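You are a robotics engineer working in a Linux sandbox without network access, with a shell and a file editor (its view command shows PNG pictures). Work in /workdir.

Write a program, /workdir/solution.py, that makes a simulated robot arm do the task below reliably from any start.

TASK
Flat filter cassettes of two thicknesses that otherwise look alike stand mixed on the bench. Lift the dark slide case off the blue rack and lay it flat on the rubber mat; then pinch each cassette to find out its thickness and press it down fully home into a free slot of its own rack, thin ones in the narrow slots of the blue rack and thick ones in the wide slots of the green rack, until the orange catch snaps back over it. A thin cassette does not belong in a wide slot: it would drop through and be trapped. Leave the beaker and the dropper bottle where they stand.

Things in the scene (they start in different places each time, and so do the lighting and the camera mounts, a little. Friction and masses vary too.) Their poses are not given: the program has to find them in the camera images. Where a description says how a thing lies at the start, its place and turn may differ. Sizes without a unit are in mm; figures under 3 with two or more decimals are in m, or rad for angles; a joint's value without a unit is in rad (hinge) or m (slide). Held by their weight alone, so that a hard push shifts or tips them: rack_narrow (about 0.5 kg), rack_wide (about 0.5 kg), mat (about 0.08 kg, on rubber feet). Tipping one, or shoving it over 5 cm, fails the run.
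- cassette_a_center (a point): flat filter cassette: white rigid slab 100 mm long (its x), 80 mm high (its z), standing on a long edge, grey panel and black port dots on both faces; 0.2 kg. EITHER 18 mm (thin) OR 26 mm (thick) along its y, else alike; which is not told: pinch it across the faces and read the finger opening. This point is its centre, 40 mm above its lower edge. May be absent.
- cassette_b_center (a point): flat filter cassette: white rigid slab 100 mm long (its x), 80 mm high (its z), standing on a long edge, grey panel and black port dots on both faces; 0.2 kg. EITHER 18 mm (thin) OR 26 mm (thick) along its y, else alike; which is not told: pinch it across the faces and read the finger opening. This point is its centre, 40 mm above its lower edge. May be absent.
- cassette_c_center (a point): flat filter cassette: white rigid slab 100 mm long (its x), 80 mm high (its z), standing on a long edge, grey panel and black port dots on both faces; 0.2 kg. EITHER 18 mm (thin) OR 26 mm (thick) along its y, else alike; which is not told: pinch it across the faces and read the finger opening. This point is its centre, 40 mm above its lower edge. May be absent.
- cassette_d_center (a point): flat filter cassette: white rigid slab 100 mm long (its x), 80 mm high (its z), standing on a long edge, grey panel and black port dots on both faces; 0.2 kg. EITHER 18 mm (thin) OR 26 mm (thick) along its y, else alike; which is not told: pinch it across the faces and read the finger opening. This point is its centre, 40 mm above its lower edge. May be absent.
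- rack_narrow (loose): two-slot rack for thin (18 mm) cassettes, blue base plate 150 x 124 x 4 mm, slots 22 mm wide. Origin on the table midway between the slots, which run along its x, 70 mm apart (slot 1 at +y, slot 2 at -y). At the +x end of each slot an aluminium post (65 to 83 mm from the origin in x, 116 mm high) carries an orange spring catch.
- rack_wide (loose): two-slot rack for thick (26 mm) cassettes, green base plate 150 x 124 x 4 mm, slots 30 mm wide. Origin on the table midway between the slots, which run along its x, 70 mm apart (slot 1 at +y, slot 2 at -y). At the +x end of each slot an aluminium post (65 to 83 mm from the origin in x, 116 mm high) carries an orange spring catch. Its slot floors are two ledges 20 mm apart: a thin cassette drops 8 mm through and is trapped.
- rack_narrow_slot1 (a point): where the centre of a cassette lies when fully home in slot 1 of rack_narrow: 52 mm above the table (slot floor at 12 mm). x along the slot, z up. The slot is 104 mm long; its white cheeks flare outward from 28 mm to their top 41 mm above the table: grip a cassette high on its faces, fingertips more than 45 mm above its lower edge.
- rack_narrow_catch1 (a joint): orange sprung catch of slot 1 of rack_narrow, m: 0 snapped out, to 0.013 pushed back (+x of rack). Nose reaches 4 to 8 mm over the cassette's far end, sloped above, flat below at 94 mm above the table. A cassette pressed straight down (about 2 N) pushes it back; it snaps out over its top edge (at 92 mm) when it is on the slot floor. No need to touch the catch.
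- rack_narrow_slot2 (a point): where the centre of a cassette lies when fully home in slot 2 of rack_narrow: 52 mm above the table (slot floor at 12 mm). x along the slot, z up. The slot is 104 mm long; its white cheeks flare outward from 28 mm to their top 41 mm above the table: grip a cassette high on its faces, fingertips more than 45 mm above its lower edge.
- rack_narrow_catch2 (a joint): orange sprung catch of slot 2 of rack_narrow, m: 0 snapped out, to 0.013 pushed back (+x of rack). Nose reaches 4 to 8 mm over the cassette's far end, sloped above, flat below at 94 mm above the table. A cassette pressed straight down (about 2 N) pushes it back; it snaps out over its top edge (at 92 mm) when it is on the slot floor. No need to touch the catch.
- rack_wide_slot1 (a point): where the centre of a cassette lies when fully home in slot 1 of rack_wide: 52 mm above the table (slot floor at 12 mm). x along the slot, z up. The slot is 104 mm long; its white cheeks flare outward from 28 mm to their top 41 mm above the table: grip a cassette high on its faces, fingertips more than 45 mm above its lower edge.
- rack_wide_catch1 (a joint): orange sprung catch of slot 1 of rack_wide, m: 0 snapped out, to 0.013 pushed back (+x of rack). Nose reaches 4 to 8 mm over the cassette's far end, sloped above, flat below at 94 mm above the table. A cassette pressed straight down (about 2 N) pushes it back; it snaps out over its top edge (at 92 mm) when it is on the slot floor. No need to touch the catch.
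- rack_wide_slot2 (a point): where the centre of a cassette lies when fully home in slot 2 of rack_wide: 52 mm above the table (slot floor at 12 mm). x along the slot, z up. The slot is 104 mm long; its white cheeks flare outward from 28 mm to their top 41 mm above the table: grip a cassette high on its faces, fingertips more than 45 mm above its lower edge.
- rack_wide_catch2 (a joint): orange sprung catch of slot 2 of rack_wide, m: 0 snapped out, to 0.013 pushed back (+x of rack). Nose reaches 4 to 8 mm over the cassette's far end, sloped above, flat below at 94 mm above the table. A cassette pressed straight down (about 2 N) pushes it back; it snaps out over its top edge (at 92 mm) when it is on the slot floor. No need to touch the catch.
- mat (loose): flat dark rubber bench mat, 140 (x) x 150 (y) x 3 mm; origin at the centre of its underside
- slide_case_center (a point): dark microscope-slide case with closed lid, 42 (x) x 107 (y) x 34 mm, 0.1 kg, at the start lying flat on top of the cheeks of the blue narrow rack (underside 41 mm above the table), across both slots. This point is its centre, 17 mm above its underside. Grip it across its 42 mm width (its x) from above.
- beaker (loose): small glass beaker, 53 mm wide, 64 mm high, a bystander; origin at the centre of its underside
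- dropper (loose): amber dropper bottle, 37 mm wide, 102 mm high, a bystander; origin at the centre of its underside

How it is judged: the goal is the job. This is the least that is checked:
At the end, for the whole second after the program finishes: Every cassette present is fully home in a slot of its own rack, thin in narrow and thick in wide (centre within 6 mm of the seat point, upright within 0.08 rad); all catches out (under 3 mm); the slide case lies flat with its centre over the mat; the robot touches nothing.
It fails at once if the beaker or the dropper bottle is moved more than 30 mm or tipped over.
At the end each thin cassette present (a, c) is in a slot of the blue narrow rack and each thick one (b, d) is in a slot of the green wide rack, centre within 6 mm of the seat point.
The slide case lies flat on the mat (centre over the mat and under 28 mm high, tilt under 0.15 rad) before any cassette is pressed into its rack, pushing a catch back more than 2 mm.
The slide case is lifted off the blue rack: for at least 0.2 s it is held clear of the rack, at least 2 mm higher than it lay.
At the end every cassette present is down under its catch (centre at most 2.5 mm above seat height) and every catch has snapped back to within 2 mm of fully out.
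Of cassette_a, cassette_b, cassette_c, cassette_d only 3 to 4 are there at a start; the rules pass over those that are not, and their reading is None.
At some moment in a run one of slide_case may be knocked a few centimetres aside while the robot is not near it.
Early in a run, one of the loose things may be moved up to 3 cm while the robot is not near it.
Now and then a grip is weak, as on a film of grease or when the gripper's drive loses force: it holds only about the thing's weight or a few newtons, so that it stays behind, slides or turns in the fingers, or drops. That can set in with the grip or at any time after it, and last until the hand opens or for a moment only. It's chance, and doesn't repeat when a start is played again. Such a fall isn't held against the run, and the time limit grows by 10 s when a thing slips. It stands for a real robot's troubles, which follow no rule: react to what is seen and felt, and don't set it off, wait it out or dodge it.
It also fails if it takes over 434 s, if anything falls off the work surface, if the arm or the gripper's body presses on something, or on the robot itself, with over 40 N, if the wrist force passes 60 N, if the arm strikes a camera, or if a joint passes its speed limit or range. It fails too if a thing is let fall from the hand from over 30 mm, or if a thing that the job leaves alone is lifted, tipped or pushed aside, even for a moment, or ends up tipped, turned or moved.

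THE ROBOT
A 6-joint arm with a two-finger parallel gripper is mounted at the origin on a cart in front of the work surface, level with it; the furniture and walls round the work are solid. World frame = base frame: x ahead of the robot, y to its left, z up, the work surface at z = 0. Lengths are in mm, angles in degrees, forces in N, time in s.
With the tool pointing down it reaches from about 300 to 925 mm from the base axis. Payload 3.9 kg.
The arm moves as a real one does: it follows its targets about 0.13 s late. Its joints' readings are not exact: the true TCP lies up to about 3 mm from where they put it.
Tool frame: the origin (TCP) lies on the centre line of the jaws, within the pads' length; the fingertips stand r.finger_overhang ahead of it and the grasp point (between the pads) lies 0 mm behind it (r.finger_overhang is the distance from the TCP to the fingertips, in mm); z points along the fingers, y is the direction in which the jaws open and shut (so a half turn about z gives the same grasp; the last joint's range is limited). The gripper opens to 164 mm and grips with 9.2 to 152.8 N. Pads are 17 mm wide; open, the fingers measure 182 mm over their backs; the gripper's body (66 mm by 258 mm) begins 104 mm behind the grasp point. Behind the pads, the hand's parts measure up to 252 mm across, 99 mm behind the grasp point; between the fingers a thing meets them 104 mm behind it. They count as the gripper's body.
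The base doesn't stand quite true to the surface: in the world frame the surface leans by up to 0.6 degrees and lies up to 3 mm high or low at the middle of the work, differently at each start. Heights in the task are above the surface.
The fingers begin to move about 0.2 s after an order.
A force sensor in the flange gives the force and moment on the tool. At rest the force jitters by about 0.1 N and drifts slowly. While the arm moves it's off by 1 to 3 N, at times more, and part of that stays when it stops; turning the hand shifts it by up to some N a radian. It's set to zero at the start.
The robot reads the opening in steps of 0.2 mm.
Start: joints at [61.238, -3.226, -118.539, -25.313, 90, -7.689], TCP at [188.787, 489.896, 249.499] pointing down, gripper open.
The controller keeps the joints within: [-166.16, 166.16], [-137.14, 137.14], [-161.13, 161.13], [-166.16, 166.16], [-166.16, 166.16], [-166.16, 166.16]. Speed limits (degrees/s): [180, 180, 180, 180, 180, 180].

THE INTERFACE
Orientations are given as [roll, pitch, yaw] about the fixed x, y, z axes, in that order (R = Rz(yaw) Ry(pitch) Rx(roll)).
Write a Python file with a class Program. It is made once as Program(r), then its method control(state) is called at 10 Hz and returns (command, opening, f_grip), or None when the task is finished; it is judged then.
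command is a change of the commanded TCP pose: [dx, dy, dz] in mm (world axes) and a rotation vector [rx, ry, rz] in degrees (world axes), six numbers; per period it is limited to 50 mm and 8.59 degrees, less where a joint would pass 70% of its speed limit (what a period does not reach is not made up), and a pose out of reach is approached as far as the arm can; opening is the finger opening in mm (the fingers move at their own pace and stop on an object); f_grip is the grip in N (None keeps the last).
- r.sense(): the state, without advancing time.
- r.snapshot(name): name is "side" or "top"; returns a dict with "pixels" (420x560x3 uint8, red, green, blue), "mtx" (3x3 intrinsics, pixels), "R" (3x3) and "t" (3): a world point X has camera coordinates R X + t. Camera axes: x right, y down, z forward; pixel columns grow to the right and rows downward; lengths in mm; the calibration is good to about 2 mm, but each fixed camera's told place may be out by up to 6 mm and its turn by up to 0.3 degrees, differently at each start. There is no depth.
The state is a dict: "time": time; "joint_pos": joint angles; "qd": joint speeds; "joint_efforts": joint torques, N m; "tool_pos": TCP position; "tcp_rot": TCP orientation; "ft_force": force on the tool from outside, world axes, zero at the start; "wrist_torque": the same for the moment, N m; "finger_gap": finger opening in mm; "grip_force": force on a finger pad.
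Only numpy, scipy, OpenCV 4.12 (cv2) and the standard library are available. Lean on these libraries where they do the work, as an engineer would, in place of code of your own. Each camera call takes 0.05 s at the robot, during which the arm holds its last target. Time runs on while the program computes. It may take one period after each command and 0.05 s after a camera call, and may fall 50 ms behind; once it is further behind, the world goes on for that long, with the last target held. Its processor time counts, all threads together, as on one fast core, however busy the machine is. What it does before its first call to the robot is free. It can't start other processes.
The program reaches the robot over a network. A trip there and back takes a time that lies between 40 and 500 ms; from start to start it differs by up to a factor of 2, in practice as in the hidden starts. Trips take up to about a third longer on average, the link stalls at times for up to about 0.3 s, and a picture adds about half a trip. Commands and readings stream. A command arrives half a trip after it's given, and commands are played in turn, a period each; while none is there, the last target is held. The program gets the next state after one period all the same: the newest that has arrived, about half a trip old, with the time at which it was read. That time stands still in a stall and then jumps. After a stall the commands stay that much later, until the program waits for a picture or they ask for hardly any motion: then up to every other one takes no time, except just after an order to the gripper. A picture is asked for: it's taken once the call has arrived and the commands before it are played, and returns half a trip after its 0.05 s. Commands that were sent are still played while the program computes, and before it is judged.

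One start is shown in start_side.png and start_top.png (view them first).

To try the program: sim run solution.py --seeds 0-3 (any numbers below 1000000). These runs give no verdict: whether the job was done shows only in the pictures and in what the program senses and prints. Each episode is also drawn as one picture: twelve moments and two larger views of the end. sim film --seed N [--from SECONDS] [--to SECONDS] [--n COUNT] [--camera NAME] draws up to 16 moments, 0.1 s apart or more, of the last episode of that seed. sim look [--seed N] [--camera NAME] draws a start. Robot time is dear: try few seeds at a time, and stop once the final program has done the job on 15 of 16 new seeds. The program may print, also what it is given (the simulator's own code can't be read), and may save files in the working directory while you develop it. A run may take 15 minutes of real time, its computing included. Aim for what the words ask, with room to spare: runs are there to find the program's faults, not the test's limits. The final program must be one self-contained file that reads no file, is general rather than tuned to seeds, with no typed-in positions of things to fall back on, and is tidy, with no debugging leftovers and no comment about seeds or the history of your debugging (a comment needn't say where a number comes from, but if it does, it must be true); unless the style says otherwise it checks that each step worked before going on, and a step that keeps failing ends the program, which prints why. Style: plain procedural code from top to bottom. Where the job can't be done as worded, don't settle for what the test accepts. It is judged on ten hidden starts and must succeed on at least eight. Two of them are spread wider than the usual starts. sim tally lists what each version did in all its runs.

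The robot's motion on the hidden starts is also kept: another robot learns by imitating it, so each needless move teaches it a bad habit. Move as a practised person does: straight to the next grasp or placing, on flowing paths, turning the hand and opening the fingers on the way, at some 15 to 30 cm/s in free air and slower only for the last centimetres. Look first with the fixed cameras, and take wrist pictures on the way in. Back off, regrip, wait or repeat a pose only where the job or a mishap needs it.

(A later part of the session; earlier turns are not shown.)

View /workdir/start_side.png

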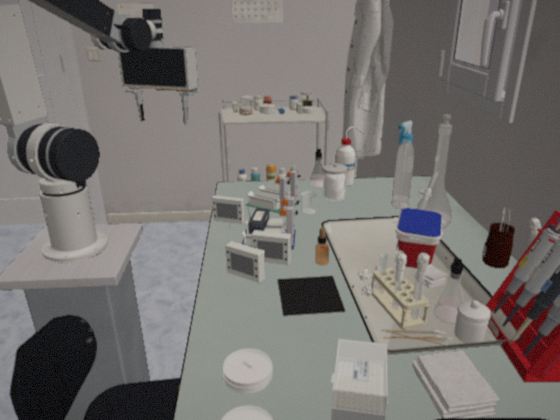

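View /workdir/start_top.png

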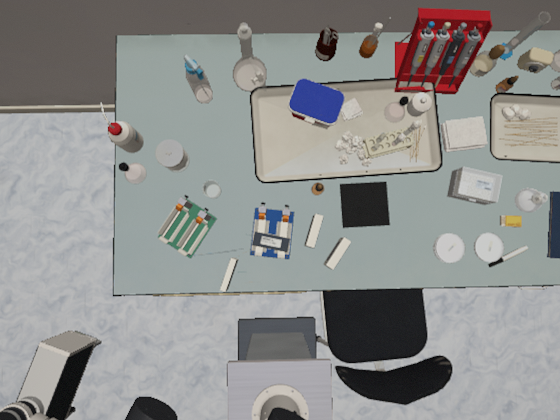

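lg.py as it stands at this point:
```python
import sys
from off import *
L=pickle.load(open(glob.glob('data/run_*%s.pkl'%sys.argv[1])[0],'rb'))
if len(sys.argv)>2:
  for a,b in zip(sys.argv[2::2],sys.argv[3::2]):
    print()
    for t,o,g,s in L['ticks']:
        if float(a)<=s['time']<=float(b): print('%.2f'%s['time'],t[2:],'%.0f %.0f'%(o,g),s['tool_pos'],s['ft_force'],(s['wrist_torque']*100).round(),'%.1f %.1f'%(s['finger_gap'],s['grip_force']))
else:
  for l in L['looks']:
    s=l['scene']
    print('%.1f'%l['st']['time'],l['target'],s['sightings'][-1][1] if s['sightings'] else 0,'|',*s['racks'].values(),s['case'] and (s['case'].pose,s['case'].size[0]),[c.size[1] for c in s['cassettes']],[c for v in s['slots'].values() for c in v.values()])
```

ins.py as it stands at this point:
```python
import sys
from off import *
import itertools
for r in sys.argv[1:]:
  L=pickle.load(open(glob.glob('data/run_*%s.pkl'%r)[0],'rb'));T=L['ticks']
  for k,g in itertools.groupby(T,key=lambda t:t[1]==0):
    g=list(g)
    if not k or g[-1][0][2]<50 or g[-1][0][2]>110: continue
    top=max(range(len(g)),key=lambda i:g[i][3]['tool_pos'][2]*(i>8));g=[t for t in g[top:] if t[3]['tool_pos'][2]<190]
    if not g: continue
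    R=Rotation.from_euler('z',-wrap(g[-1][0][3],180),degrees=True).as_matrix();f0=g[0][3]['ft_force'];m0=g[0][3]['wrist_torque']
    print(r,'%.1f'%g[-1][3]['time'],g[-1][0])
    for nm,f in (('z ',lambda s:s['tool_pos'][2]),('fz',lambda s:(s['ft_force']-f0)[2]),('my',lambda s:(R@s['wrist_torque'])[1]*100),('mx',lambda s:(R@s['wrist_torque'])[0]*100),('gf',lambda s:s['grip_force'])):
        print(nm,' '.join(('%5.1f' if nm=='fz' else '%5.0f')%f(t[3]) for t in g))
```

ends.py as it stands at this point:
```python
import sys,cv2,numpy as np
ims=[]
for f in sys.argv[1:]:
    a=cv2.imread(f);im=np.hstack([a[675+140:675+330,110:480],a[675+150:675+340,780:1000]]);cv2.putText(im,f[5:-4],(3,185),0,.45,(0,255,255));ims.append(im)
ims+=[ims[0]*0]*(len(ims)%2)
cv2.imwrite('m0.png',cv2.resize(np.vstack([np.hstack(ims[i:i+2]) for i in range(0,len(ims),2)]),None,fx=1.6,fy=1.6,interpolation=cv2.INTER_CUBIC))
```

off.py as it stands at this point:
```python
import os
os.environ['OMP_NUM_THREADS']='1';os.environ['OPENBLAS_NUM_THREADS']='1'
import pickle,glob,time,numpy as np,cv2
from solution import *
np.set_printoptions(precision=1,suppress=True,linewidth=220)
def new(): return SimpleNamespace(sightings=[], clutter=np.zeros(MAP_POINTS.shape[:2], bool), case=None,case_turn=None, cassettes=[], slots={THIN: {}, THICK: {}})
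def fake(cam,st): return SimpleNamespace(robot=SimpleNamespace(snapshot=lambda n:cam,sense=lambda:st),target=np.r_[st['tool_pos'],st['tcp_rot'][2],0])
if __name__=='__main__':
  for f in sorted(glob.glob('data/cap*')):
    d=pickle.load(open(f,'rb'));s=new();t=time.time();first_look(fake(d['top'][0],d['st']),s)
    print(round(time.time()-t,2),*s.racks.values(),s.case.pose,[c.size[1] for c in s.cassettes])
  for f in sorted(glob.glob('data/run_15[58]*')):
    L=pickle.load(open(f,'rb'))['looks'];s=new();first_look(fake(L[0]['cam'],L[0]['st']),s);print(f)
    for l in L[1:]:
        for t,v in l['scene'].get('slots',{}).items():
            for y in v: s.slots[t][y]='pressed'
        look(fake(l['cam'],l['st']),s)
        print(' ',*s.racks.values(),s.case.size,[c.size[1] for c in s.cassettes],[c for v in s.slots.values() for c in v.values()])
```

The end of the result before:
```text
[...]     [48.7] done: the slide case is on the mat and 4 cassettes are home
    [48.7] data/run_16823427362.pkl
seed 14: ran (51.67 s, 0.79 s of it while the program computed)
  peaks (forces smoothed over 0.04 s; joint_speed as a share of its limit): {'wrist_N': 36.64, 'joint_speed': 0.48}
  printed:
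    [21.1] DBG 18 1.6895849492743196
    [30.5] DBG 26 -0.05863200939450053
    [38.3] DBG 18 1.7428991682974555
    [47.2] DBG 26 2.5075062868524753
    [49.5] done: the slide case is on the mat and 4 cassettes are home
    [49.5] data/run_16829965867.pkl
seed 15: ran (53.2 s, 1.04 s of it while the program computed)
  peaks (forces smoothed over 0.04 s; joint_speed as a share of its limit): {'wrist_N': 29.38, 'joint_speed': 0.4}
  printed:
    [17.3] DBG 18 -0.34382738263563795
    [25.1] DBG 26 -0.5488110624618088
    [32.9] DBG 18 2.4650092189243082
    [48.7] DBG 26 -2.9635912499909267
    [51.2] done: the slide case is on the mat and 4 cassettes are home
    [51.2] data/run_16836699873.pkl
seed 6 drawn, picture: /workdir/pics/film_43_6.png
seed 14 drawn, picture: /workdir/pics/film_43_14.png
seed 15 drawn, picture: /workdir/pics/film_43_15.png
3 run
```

```bash
cd /workdir; for r in 7362 5867 9873; do python3 lg.py $r | cut -c1-190; done;  python3 ins.py 7362 5867 9873| grep -v -e ^gf | cut -c1-200; python3 ends.py pics/film_43*; python3 - <<'E'
from off import *
L=pickle.load(open(glob.glob('data/run*5867.pkl')[0],'rb'))
for t,o,g,s in L['ticks']:
    if np.linalg.norm(s['ft_force'])>28: print('%.1f'%s['time'],t,o,s['tool_pos'],s['ft_force'],s['finger_gap'])
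E
```

View /workdir/m0.png

```text
4.3 [ 426.9 -173.1  175.3   88.3    0. ] [-1.4  2.4] | [ 460.8 -387.2    0.     1.3] [528.3 344.6   0.    7.9] (array([ 444.3, -390.1,   41. ,   96.2]), 107.0) [26, 26, 18, 18] []
7.0 [ 445.6 -392.4   68.    96.2    0. ] [-0.1 -0.4] | [ 460.8 -387.2    0.     1.3] [528.3 344.6   0.    7.9] (array([ 444.3, -390.1,   41. ,   96.2]), 107.0) [26, 18, 26, 18] []
12.5 [603.9  22.1  24.6  91.4   0. ] [-1.4  0.5] | [ 460.8 -387.6    0.     1.5] [528.3 344.6   0.    7.9] (array([602.8,  23.8,   3. ,  91.4]), 107.0) [18, 26, 18, 26] []
15.9 [542.1 -97.6  62.    8.6   0. ] [-1.3  0.1] | [ 460.8 -387.6    0.     1.6] [528.3 344.6   0.    7.9] (array([603.6,  24.5,   3. ,  91.4]), 107.0) [26, 18, 18, 26] []
21.4 [ 460.4 -353.    67.6    1.6    0. ] [-0.2 -1.6] | [ 460.8 -387.6    0.     1.6] [528.3 344.6   0.    7.9] (array([603.9,  74.3,   3. ,  91.4]), 107.0) [26, 18, 26] ['pressed']
24.4 [ 503.  -136.6   62.   -30.2    0. ] [-1.  -0.6] | [ 465.7 -390.9    0.     1.5] [528.3 344.6   0.    7.9] (array([603.9,  74.3,   3. ,  91.4]), 107.0) [26, 26, 18] ['home']
29.7 [ 467.  -425.6   66.6    1.5    0. ] [-0.1 -1.4] | [ 465.7 -390.9    0.     1.5] [528.3 344.6   0.    7.9] (array([603.9,  74.3,   3. ,  91.4]), 107.0) [26, 26] ['home', 'pressed']
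33.7 [467.3  13.   62.   74.6   0. ] [-2.4  0. ] | [ 468.7 -392.5    0.     2.7] [528.3 344.6   0.    7.9] (array([603.9,  74.3,   3. ,  91.4]), 107.0) [26, 26] ['home', 'home']
39.2 [535.  309.7  67.6   7.9   0. ] [-2.   0.2] | [ 468.7 -392.4    0.     2.8] [528.3 344.6   0.    7.9] (array([603.9,  74.3,   3. ,  91.4]), 107.0) [26] ['home', 'home', 'pressed']
41.9 [533.6 153.5  62.   12.3   0. ] [-1.9 -0.9] | [ 468.7 -392.3    0.     2.8] [530.9 344.1   0.    9.5] (array([603.9,  74.3,   3. ,  91.4]), 107.0) [26] ['home', 'home', 'pressed']
47.0 [527.  379.   67.5   9.5   0. ] [-2.7  0.2] | [ 468.7 -392.3    0.     2.8] [530.9 344.1   0.    9.5] (array([603.9,  74.3,   3. ,  91.4]), 107.0) [] ['home', 'home', 'pressed', 'presse
49.4 [406.6 291.6 170.    4.7   0. ] [-1.1 -0.1] | [ 468.7 -392.3    0.     2.8] [532.5 344.1   0.    8.9] (array([603.9,  74.3,   3. ,  91.4]), 107.0) [] ['home', 'home', 'home', 'home']
4.1 [ 413.6 -123.1  175.3   90.8    0. ] [-2.3  8.6] | [ 441.5 -325.5    0.     6.4] [618.2   9.2   0.    5.3] (array([ 421.6, -327.5,   41. ,   98.1]), 107.0) [26, 26, 18, 18] []
6.7 [ 423.8 -335.5   68.    98.1    0. ] [-0.8  5.9] | [ 441.5 -325.5    0.     6.4] [618.2   9.2   0.    5.3] (array([ 421.6, -327.5,   41. ,   98.1]), 107.0) [26, 18, 26, 18] []
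12.8 [536.4 334.3  25.6  85.2   0. ] [-3.7  7.5] | [ 441.5 -325.8    0.     6.6] [618.2   9.2   0.    5.3] (array([534.6, 341.6,   3. ,  85.2]), 107.0) [18, 26, 18, 26] []
16.0 [562.2 108.3  62.   10.2   0. ] [-2.2  6.6] | [ 441.5 -325.9    0.     6.6] [618.2   9.2   0.    5.3] (array([534.6, 341.6,   3. ,  85.2]), 107.0) [18, 26, 18, 26] []
21.9 [ 438.9 -298.    68.6    6.6    0. ] [-1.2  5.4] | [ 441.5 -325.9    0.     6.6] [618.2   9.2   0.    5.3] (array([550.1, 283.7,   3. ,  88.7]), 107.0) [26, 18, 26] ['pressed']
25.3 [ 567.3 -260.7   62.    89.9    0. ] [-0.8  6.5] | [ 441.5 -325.9    0.     6.6] [618.2   9.2   0.    5.3] (array([550.1, 283.7,   3. ,  88.7]), 107.0) [26, 18, 26] ['pressed']
31.4 [623.4 -32.6  65.6   5.3   0. ] [-0.6  7.3] | [ 445.9 -327.1    0.     5.3] [618.2   9.2   0.    5.3] (array([550.1, 283.7,   3. ,  88.7]), 107.0) [26, 18] ['home', 'pressed']
34.0 [ 509.  -125.6   62.   -11.4    0. ] [-1.5  6.2] | [ 446.2 -327.5    0.     4.9] [618.4   9.    0.    5.5] (array([550.1, 283.7,   3. ,  88.7]), 107.0) [26, 18] ['home', 'pressed']
39.0 [ 450.2 -368.6   68.6    4.9    0. ] [-1.1  5.5] | [ 446.2 -327.5    0.     4.9] [618.4   9.    0.    5.4] (array([550.1, 283.7,   3. ,  88.7]), 107.0) [26] ['home', 'pressed', 'home']
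43.2 [431.3 179.9  62.   39.3   0. ] [-2.7  6.2] | [ 447.4 -327.9    0.     5.9] [618.4   9.    0.    5.4] (array([550.1, 283.6,   3. ,  88.7]), 107.0) [26] ['home', 'home', 'home']
48.0 [617.1  37.1  70.5   5.4   0. ] [-1.7  7.4] | [ 447.4 -328.     0.     6. ] [618.4   9.    0.    5.4] (array([550.1, 283.6,   3. ,  88.7]), 107.0) [] ['home', 'home', 'home', 'pressed']
50.1 [484.4  25.5 170.    2.7   0. ] [-1.4  6.6] | [ 447.4 -328.1    0.     6. ] [619.3   9.6   0.    3.8] (array([550.1, 283.7,   3. ,  88.7]), 107.0) [] ['home', 'home', 'home', 'home']
3.0 [468.5 165.5 175.3  80.8   0. ] [-0.5  4.2] | [589.9  47.    0.   -6.4] [ 537.8 -342.3    0.   -11.8] (array([572.4,  45.3,  41. ,  85.2]), 107.0) [18, 26, 26, 18] []
5.5 [572.9  41.3  68.   85.2   0. ] [1.3 3.1] | [589.9  47.    0.   -6.4] [ 537.8 -342.3    0.   -11.8] (array([572.4,  45.3,  41. ,  85.2]), 107.0) [18, 26, 18, 26] []
9.6 [559.9 390.4  26.6  93.4   0. ] [0.6 3.8] | [589.9  47.    0.   -6.4] [ 537.8 -342.3    0.   -11.8] (array([559.9, 394.1,   3. ,  93.4]), 107.0) [18, 26, 18, 26] []
12.4 [584.7 221.2  62.   74.3   0. ] [0.3 3.5] | [589.9  47.    0.   -6.4] [ 537.8 -342.3    0.   -11.8] (array([559.9, 394.1,   3. ,  93.4]), 107.0) [18, 26, 26, 18] []
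18.0 [593.3  78.3  66.6  -6.4   0. ] [2.1 2.8] | [589.9  47.    0.   -6.4] [ 537.8 -342.3    0.   -11.8] (array([561.1, 395.3,   3. ,  93.5]), 107.0) [18, 26, 26] ['pressed']
20.7 [ 564.4 -115.7   62.     3.9    0. ] [1.8 2.6] | [592.9  46.2   0.   -7.2] [ 537.9 -342.3    0.   -11.8] (array([561.1, 395.3,   3. ,  93.5]), 107.0) [26, 18, 26] ['home']
25.9 [ 543.4 -310.7   67.5  -11.8    0. ] [2.7 1.1] | [592.8  46.2   0.   -7.1] [ 537.9 -342.3    0.   -11.8] (array([561.2, 395.4,   3. ,  93.7]), 107.0) [18, 26] ['home', 'pressed']
28.8 [ 430.4 -125.    62.    39.5    0. ] [0.5 1.9] | [592.8  46.2   0.   -7.1] [ 538.8 -341.9    0.   -12.4] (array([561.2, 395.4,   3. ,  93.7]), 107.0) [26, 18] ['home', 'home']
33.5 [587.3   8.6  70.5  -7.1   0. ] [2.3 2.5] | [592.8  46.2   0.   -7.1] [ 538.9 -341.9    0.   -12.4] (array([470.1, 378.7,   3. ,  93.3]), 107.0) [26] ['home', 'pressed', 'home']
37.2 [470.  375.   30.  -86.7   0. ] [0.2 2.7] | [592.9  46.1   0.   -7. ] [ 538.9 -341.9    0.   -12.4] (array([470.1, 378.7,   3. ,  93.3]), 107.0) [26] ['home', 'home', 'home']
40.0 [561.2 391.9  27.6 -86.6   0. ] [0.5 4.2] | [592.9  46.1   0.   -7. ] [ 538.9 -341.9    0.   -12.4] (array([561.6, 395.1,   3. ,  93.4]), 107.0) [26] ['home', 'home', 'home']
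42.9 [ 463.1  178.    62.  -124.5    0. ] [0.4 2.7] | [592.9  46.2   0.   -7.1] [ 538.9 -341.9    0.   -12.4] (array([563.1, 398.3,   3. ,  94. ]), 107.0) [26] ['home', 'home', 'home']
49.5 [ 529.2 -377.5   65.  -192.4    0. ] [2.8 0.7] | [592.9  46.1   0.   -7. ] [ 538.9 -341.9    0.   -12.4] (array([563.1, 398.3,   3. ,  94. ]), 107.0) [] ['home', 'home', 'home', 'presse
51.6 [ 406.5 -291.2  170.  -186.2    0. ] [2.2 1.4] | [592.9  46.1   0.   -7. ] [ 540.4 -341.2    0.   -12.4] (array([563.5, 398.4,   3. ,  93.7]), 107.0) [] ['home', 'home', 'home', 'home']
7362 20.5 [ 460.4 -353.    67.6    1.6    0. ]
z    182   168   157   146   136   124   114   108   103    99    94    90    87    82    81    78    78    75    75
fz   0.0  -1.0   0.3  -0.4   0.4  -1.2  -1.4  -0.4  -0.7  -0.2  -0.1  -0.8  -0.4   0.2  -0.7  -1.5  -1.5  -0.8  10.0
my    12    12    13    37    37    34    32    34    33    38    48    31    24    17    14    -6    -6    -4    53
mx   -21   -15   -20   -17   -20   -19   -20   -21   -19   -21    15    -1    -3    -7    -3   -20   -20     1    56
7362 28.9 [ 467.  -425.6   66.6    1.5    0. ]
z    188   179   167   151   141   133   123   112   106   103    97    92    88    85    82    78    76    75    75    75    75
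fz   0.0   0.0   0.3   1.5   0.9   0.1   0.5   0.3   0.5   1.1   1.2   0.7   1.5   0.6   0.6  -0.6   0.7  -0.0   3.7  10.4  16.7
my    15    16    12    34    38    37    36    36    37    36    37    35    31    27    12   -15   -18   -12     4    42    71
mx   -25   -21   -17   -19   -18   -18   -19   -19   -18   -18   -25   -18   -19   -17   -19   -20   -15   -17     6    41    88
7362 38.3 [535.  309.7  67.6   7.9   0. ]
z    164   158   143   138   125   115   109   106    99    94    90    87    84    79    77    76    75    75
fz   0.0   1.0  -0.6   0.8   0.0  -0.4  -0.9  -0.6  -0.4  -0.1   0.2  -0.1  -0.6  -0.9  -0.4  -0.4   6.3  12.5
my    15    39    19    36    27    19    16    16    29    23    34    29     8    11   -18   -26    55    84
mx   -16   -15   -17   -16   -15   -16   -15   -16   -16   -21   -16   -15   -14   -14   -11   -10   -30   -35
7362 46.2 [527.  379.   67.5   9.5   0. ]
z    177   167   154   143   133   122   113   107   102    97    93    89    85    82    79    77    76    76    75
fz   0.0   0.6   1.2   0.3   0.6   0.6   0.2   0.4   1.0   0.6  -0.2   0.6   0.9   0.7  -0.8   0.4  -0.0   7.7  15.1
my    17    14    52    44    41    38    39    37    35    30    40    34    28    21     9   -20    -8    40    85
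mx   -13   -16   -17   -17   -14   -15   -16   -15   -15   -10   -14   -16   -15   -13   -11     2   -13   -27   -39
5867 21.1 [ 438.9 -298.    68.6    6.6    0. ]
z    186   172   167   149   143   131   119   109   105   101    96    96    88    84    81    79    77    76    76
fz   0.0  -0.8  -0.6  -0.3  -0.6  -0.7  -0.5  -1.0  -0.3  -0.4  -0.1  -0.1  -0.6  -0.3  -0.6  -1.7  -1.1  -0.3  10.7
my    20    21    20    52    52    49    49    48    47    48    41    41    35    28    27    25     2     2    83
mx    -6    -1    -2    -1    -2    -4    -3    -3    -3    -3   -12   -12    -4     4     6     4    -1    27   116
5867 30.5 [623.4 -32.6  65.6   5.3   0. ]
z    178   166   162   147   135   135   135   108   105   103    99    94    92    88    83    80    77    76    75    75    74    74
fz   0.0   0.1   0.2   0.2   0.8   0.8   0.8   0.1  -0.0   1.4   1.0   0.3   1.3   0.9   0.9   1.0   0.2   0.5   0.4   3.4   9.9  16.0
my    21    21    20    47    45    45    45    42    43    41    42    48    44    35    31    24    17    -2    -0    24    81   157
mx    -0    -2    -2    -2    -2    -2    -2    -1    -1    -1    -1     0     8     8     7     5     0    -1     6    14     6   -18
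5867 38.3 [ 450.2 -368.6   68.6    4.9    0. ]
z    187   176   161   153   140   128   120   114   106   100    96    91    88    84    82    79    76    76    76
fz   0.0  -0.5  -1.0  -0.0  -0.2   0.3  -0.9  -1.3  -0.1  -0.3   0.6  -0.3   0.0  -0.3  -0.1  -0.5  -0.8   5.3  19.5
my    20    18    18    57    47    48    46    45    45    44    42    42    37    34    28     6    -3    20   156
mx    -8    -1    -4    -7    -4    -2    -3    -3    -2    -3    -6    -3    -4    -4    -3    -3    -3    36   192
5867 47.2 [617.1  37.1  70.5   5.4   0. ]
z    175   161   152   142   131   121   113   106   102    96    93    89    85    82    79    77
fz   0.0   1.8   0.9   1.0   1.3   1.2   0.9   0.1   0.7   1.8   0.0   0.4   0.4   0.9  -0.7  10.9
my    20    46    54    54    52    49    51    49    48    38    52    42    35    28    21    97
mx    -3    -3    -2    -2    -2    -1    -2    -1    -1    -5    -1    -6    -1    -2    -5    38
9873 17.3 [593.3  78.3  66.6  -6.4   0. ]
z    178   167   156   148   133   123   112   109   102    96    92    90    85    82    79    77    75    75    74    74    74
fz   0.0   1.2   2.0   0.7   0.1   0.3  -0.0   0.6   0.8   0.5   1.4   0.6   0.5   0.4   0.9  -0.9   0.2   0.8   0.5  10.2  17.6
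my    25    24    45    58    34    24    24    21    23    26    23    16    32    24    23    22    13    -0     3    80   134
mx     7     8     8     7     8     9     9     8     8     7    34    23    21    21    20    19    15     9     8   -12   -20
9873 25.1 [ 543.4 -310.7   67.5  -11.8    0. ]
z    176   169   150   141   128   124   111   106   100    96    92    88    86    81    80    76    75    75    74    73
fz   0.0   0.2   1.0   1.1   1.6   1.2   0.3   0.6   1.1   2.0   0.8   1.2   1.4   0.2   0.6  -0.3   0.3   0.8   1.0  11.4
my    23    20    42    46    44    43    43    42    42    40    43    30    27    22    18   -14    -2     1    -3    84
mx     7     8     6     6     9     6     7     7     7    -1     9    -7     3     5     5     2     8     8     6    43
9873 32.9 [587.3   8.6  70.5  -7.1   0. ]
z    187   174   161   151   144   131   122   114   105   104    96    92    88    84    81    78    77    76
fz   0.0  -1.5  -1.7  -1.4  -0.8  -1.1  -1.9  -1.3  -1.3  -1.4  -0.3  -0.9  -1.5  -1.1  -1.0  -2.2   7.6  14.5
my    14    22    22    49    47    45    43    41    42    42    44    39    35    32    24     1    81   123
mx    12     9     8     9     8     9     8     9     9     8     5     8     8     5     8     9     5     1
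9873 48.7 [ 529.2 -377.5   65.  -192.4    0. ]
z    178   172   157   152   135   126   113   106   104    98    94    89    86    84    79    77    76    75    74    73    72    71    71
fz   0.0   0.0   0.3   0.9   0.9   0.5  -0.5   0.3   0.8   0.5   0.4   2.6   1.1   1.1   0.8   1.1   1.9  -0.2  -0.9   0.7   0.7   3.4  12.7
my    13    16    12    38    40    35    37    35    35    40    27    33    21    22    17    11     0     8    16    12    -9   -18    87
mx     5     4     4     4     3     1     3     4     3     1     4   -42   -36   -21   -25   -24   -25     8     6     4     4    18    55
12.2 [536.4 334.3  25.6  85.2   0. ] 59.88099999999999 [537.6 335.1  31.9] [-15.6  -8.4  28.4] 41.88099999999999
12.3 [536.4 334.3  25.6  85.2   0. ] 59.88099999999999 [537.7 335.5  31.4] [-16.2  -6.   28.1] 41.88099999999999
30.7 [623.4 -32.6  65.6   5.3   0. ] 44.03999999999999 [626.2 -33.1  73.5] [-13.3   2.3  27.4] 25.823
38.4 [ 450.2 -368.6   68.6    4.9    0. ] 36.010999999999996 [ 452.  -369.7   75.6] [-9.2  8.4 26.9] 18.011
38.5 [ 450.2 -368.6   68.6    4.9    0. ] 36.010999999999996 [ 452.7 -370.4   75.6] [-9.2  8.8 32.2] 18.227999999999998
```

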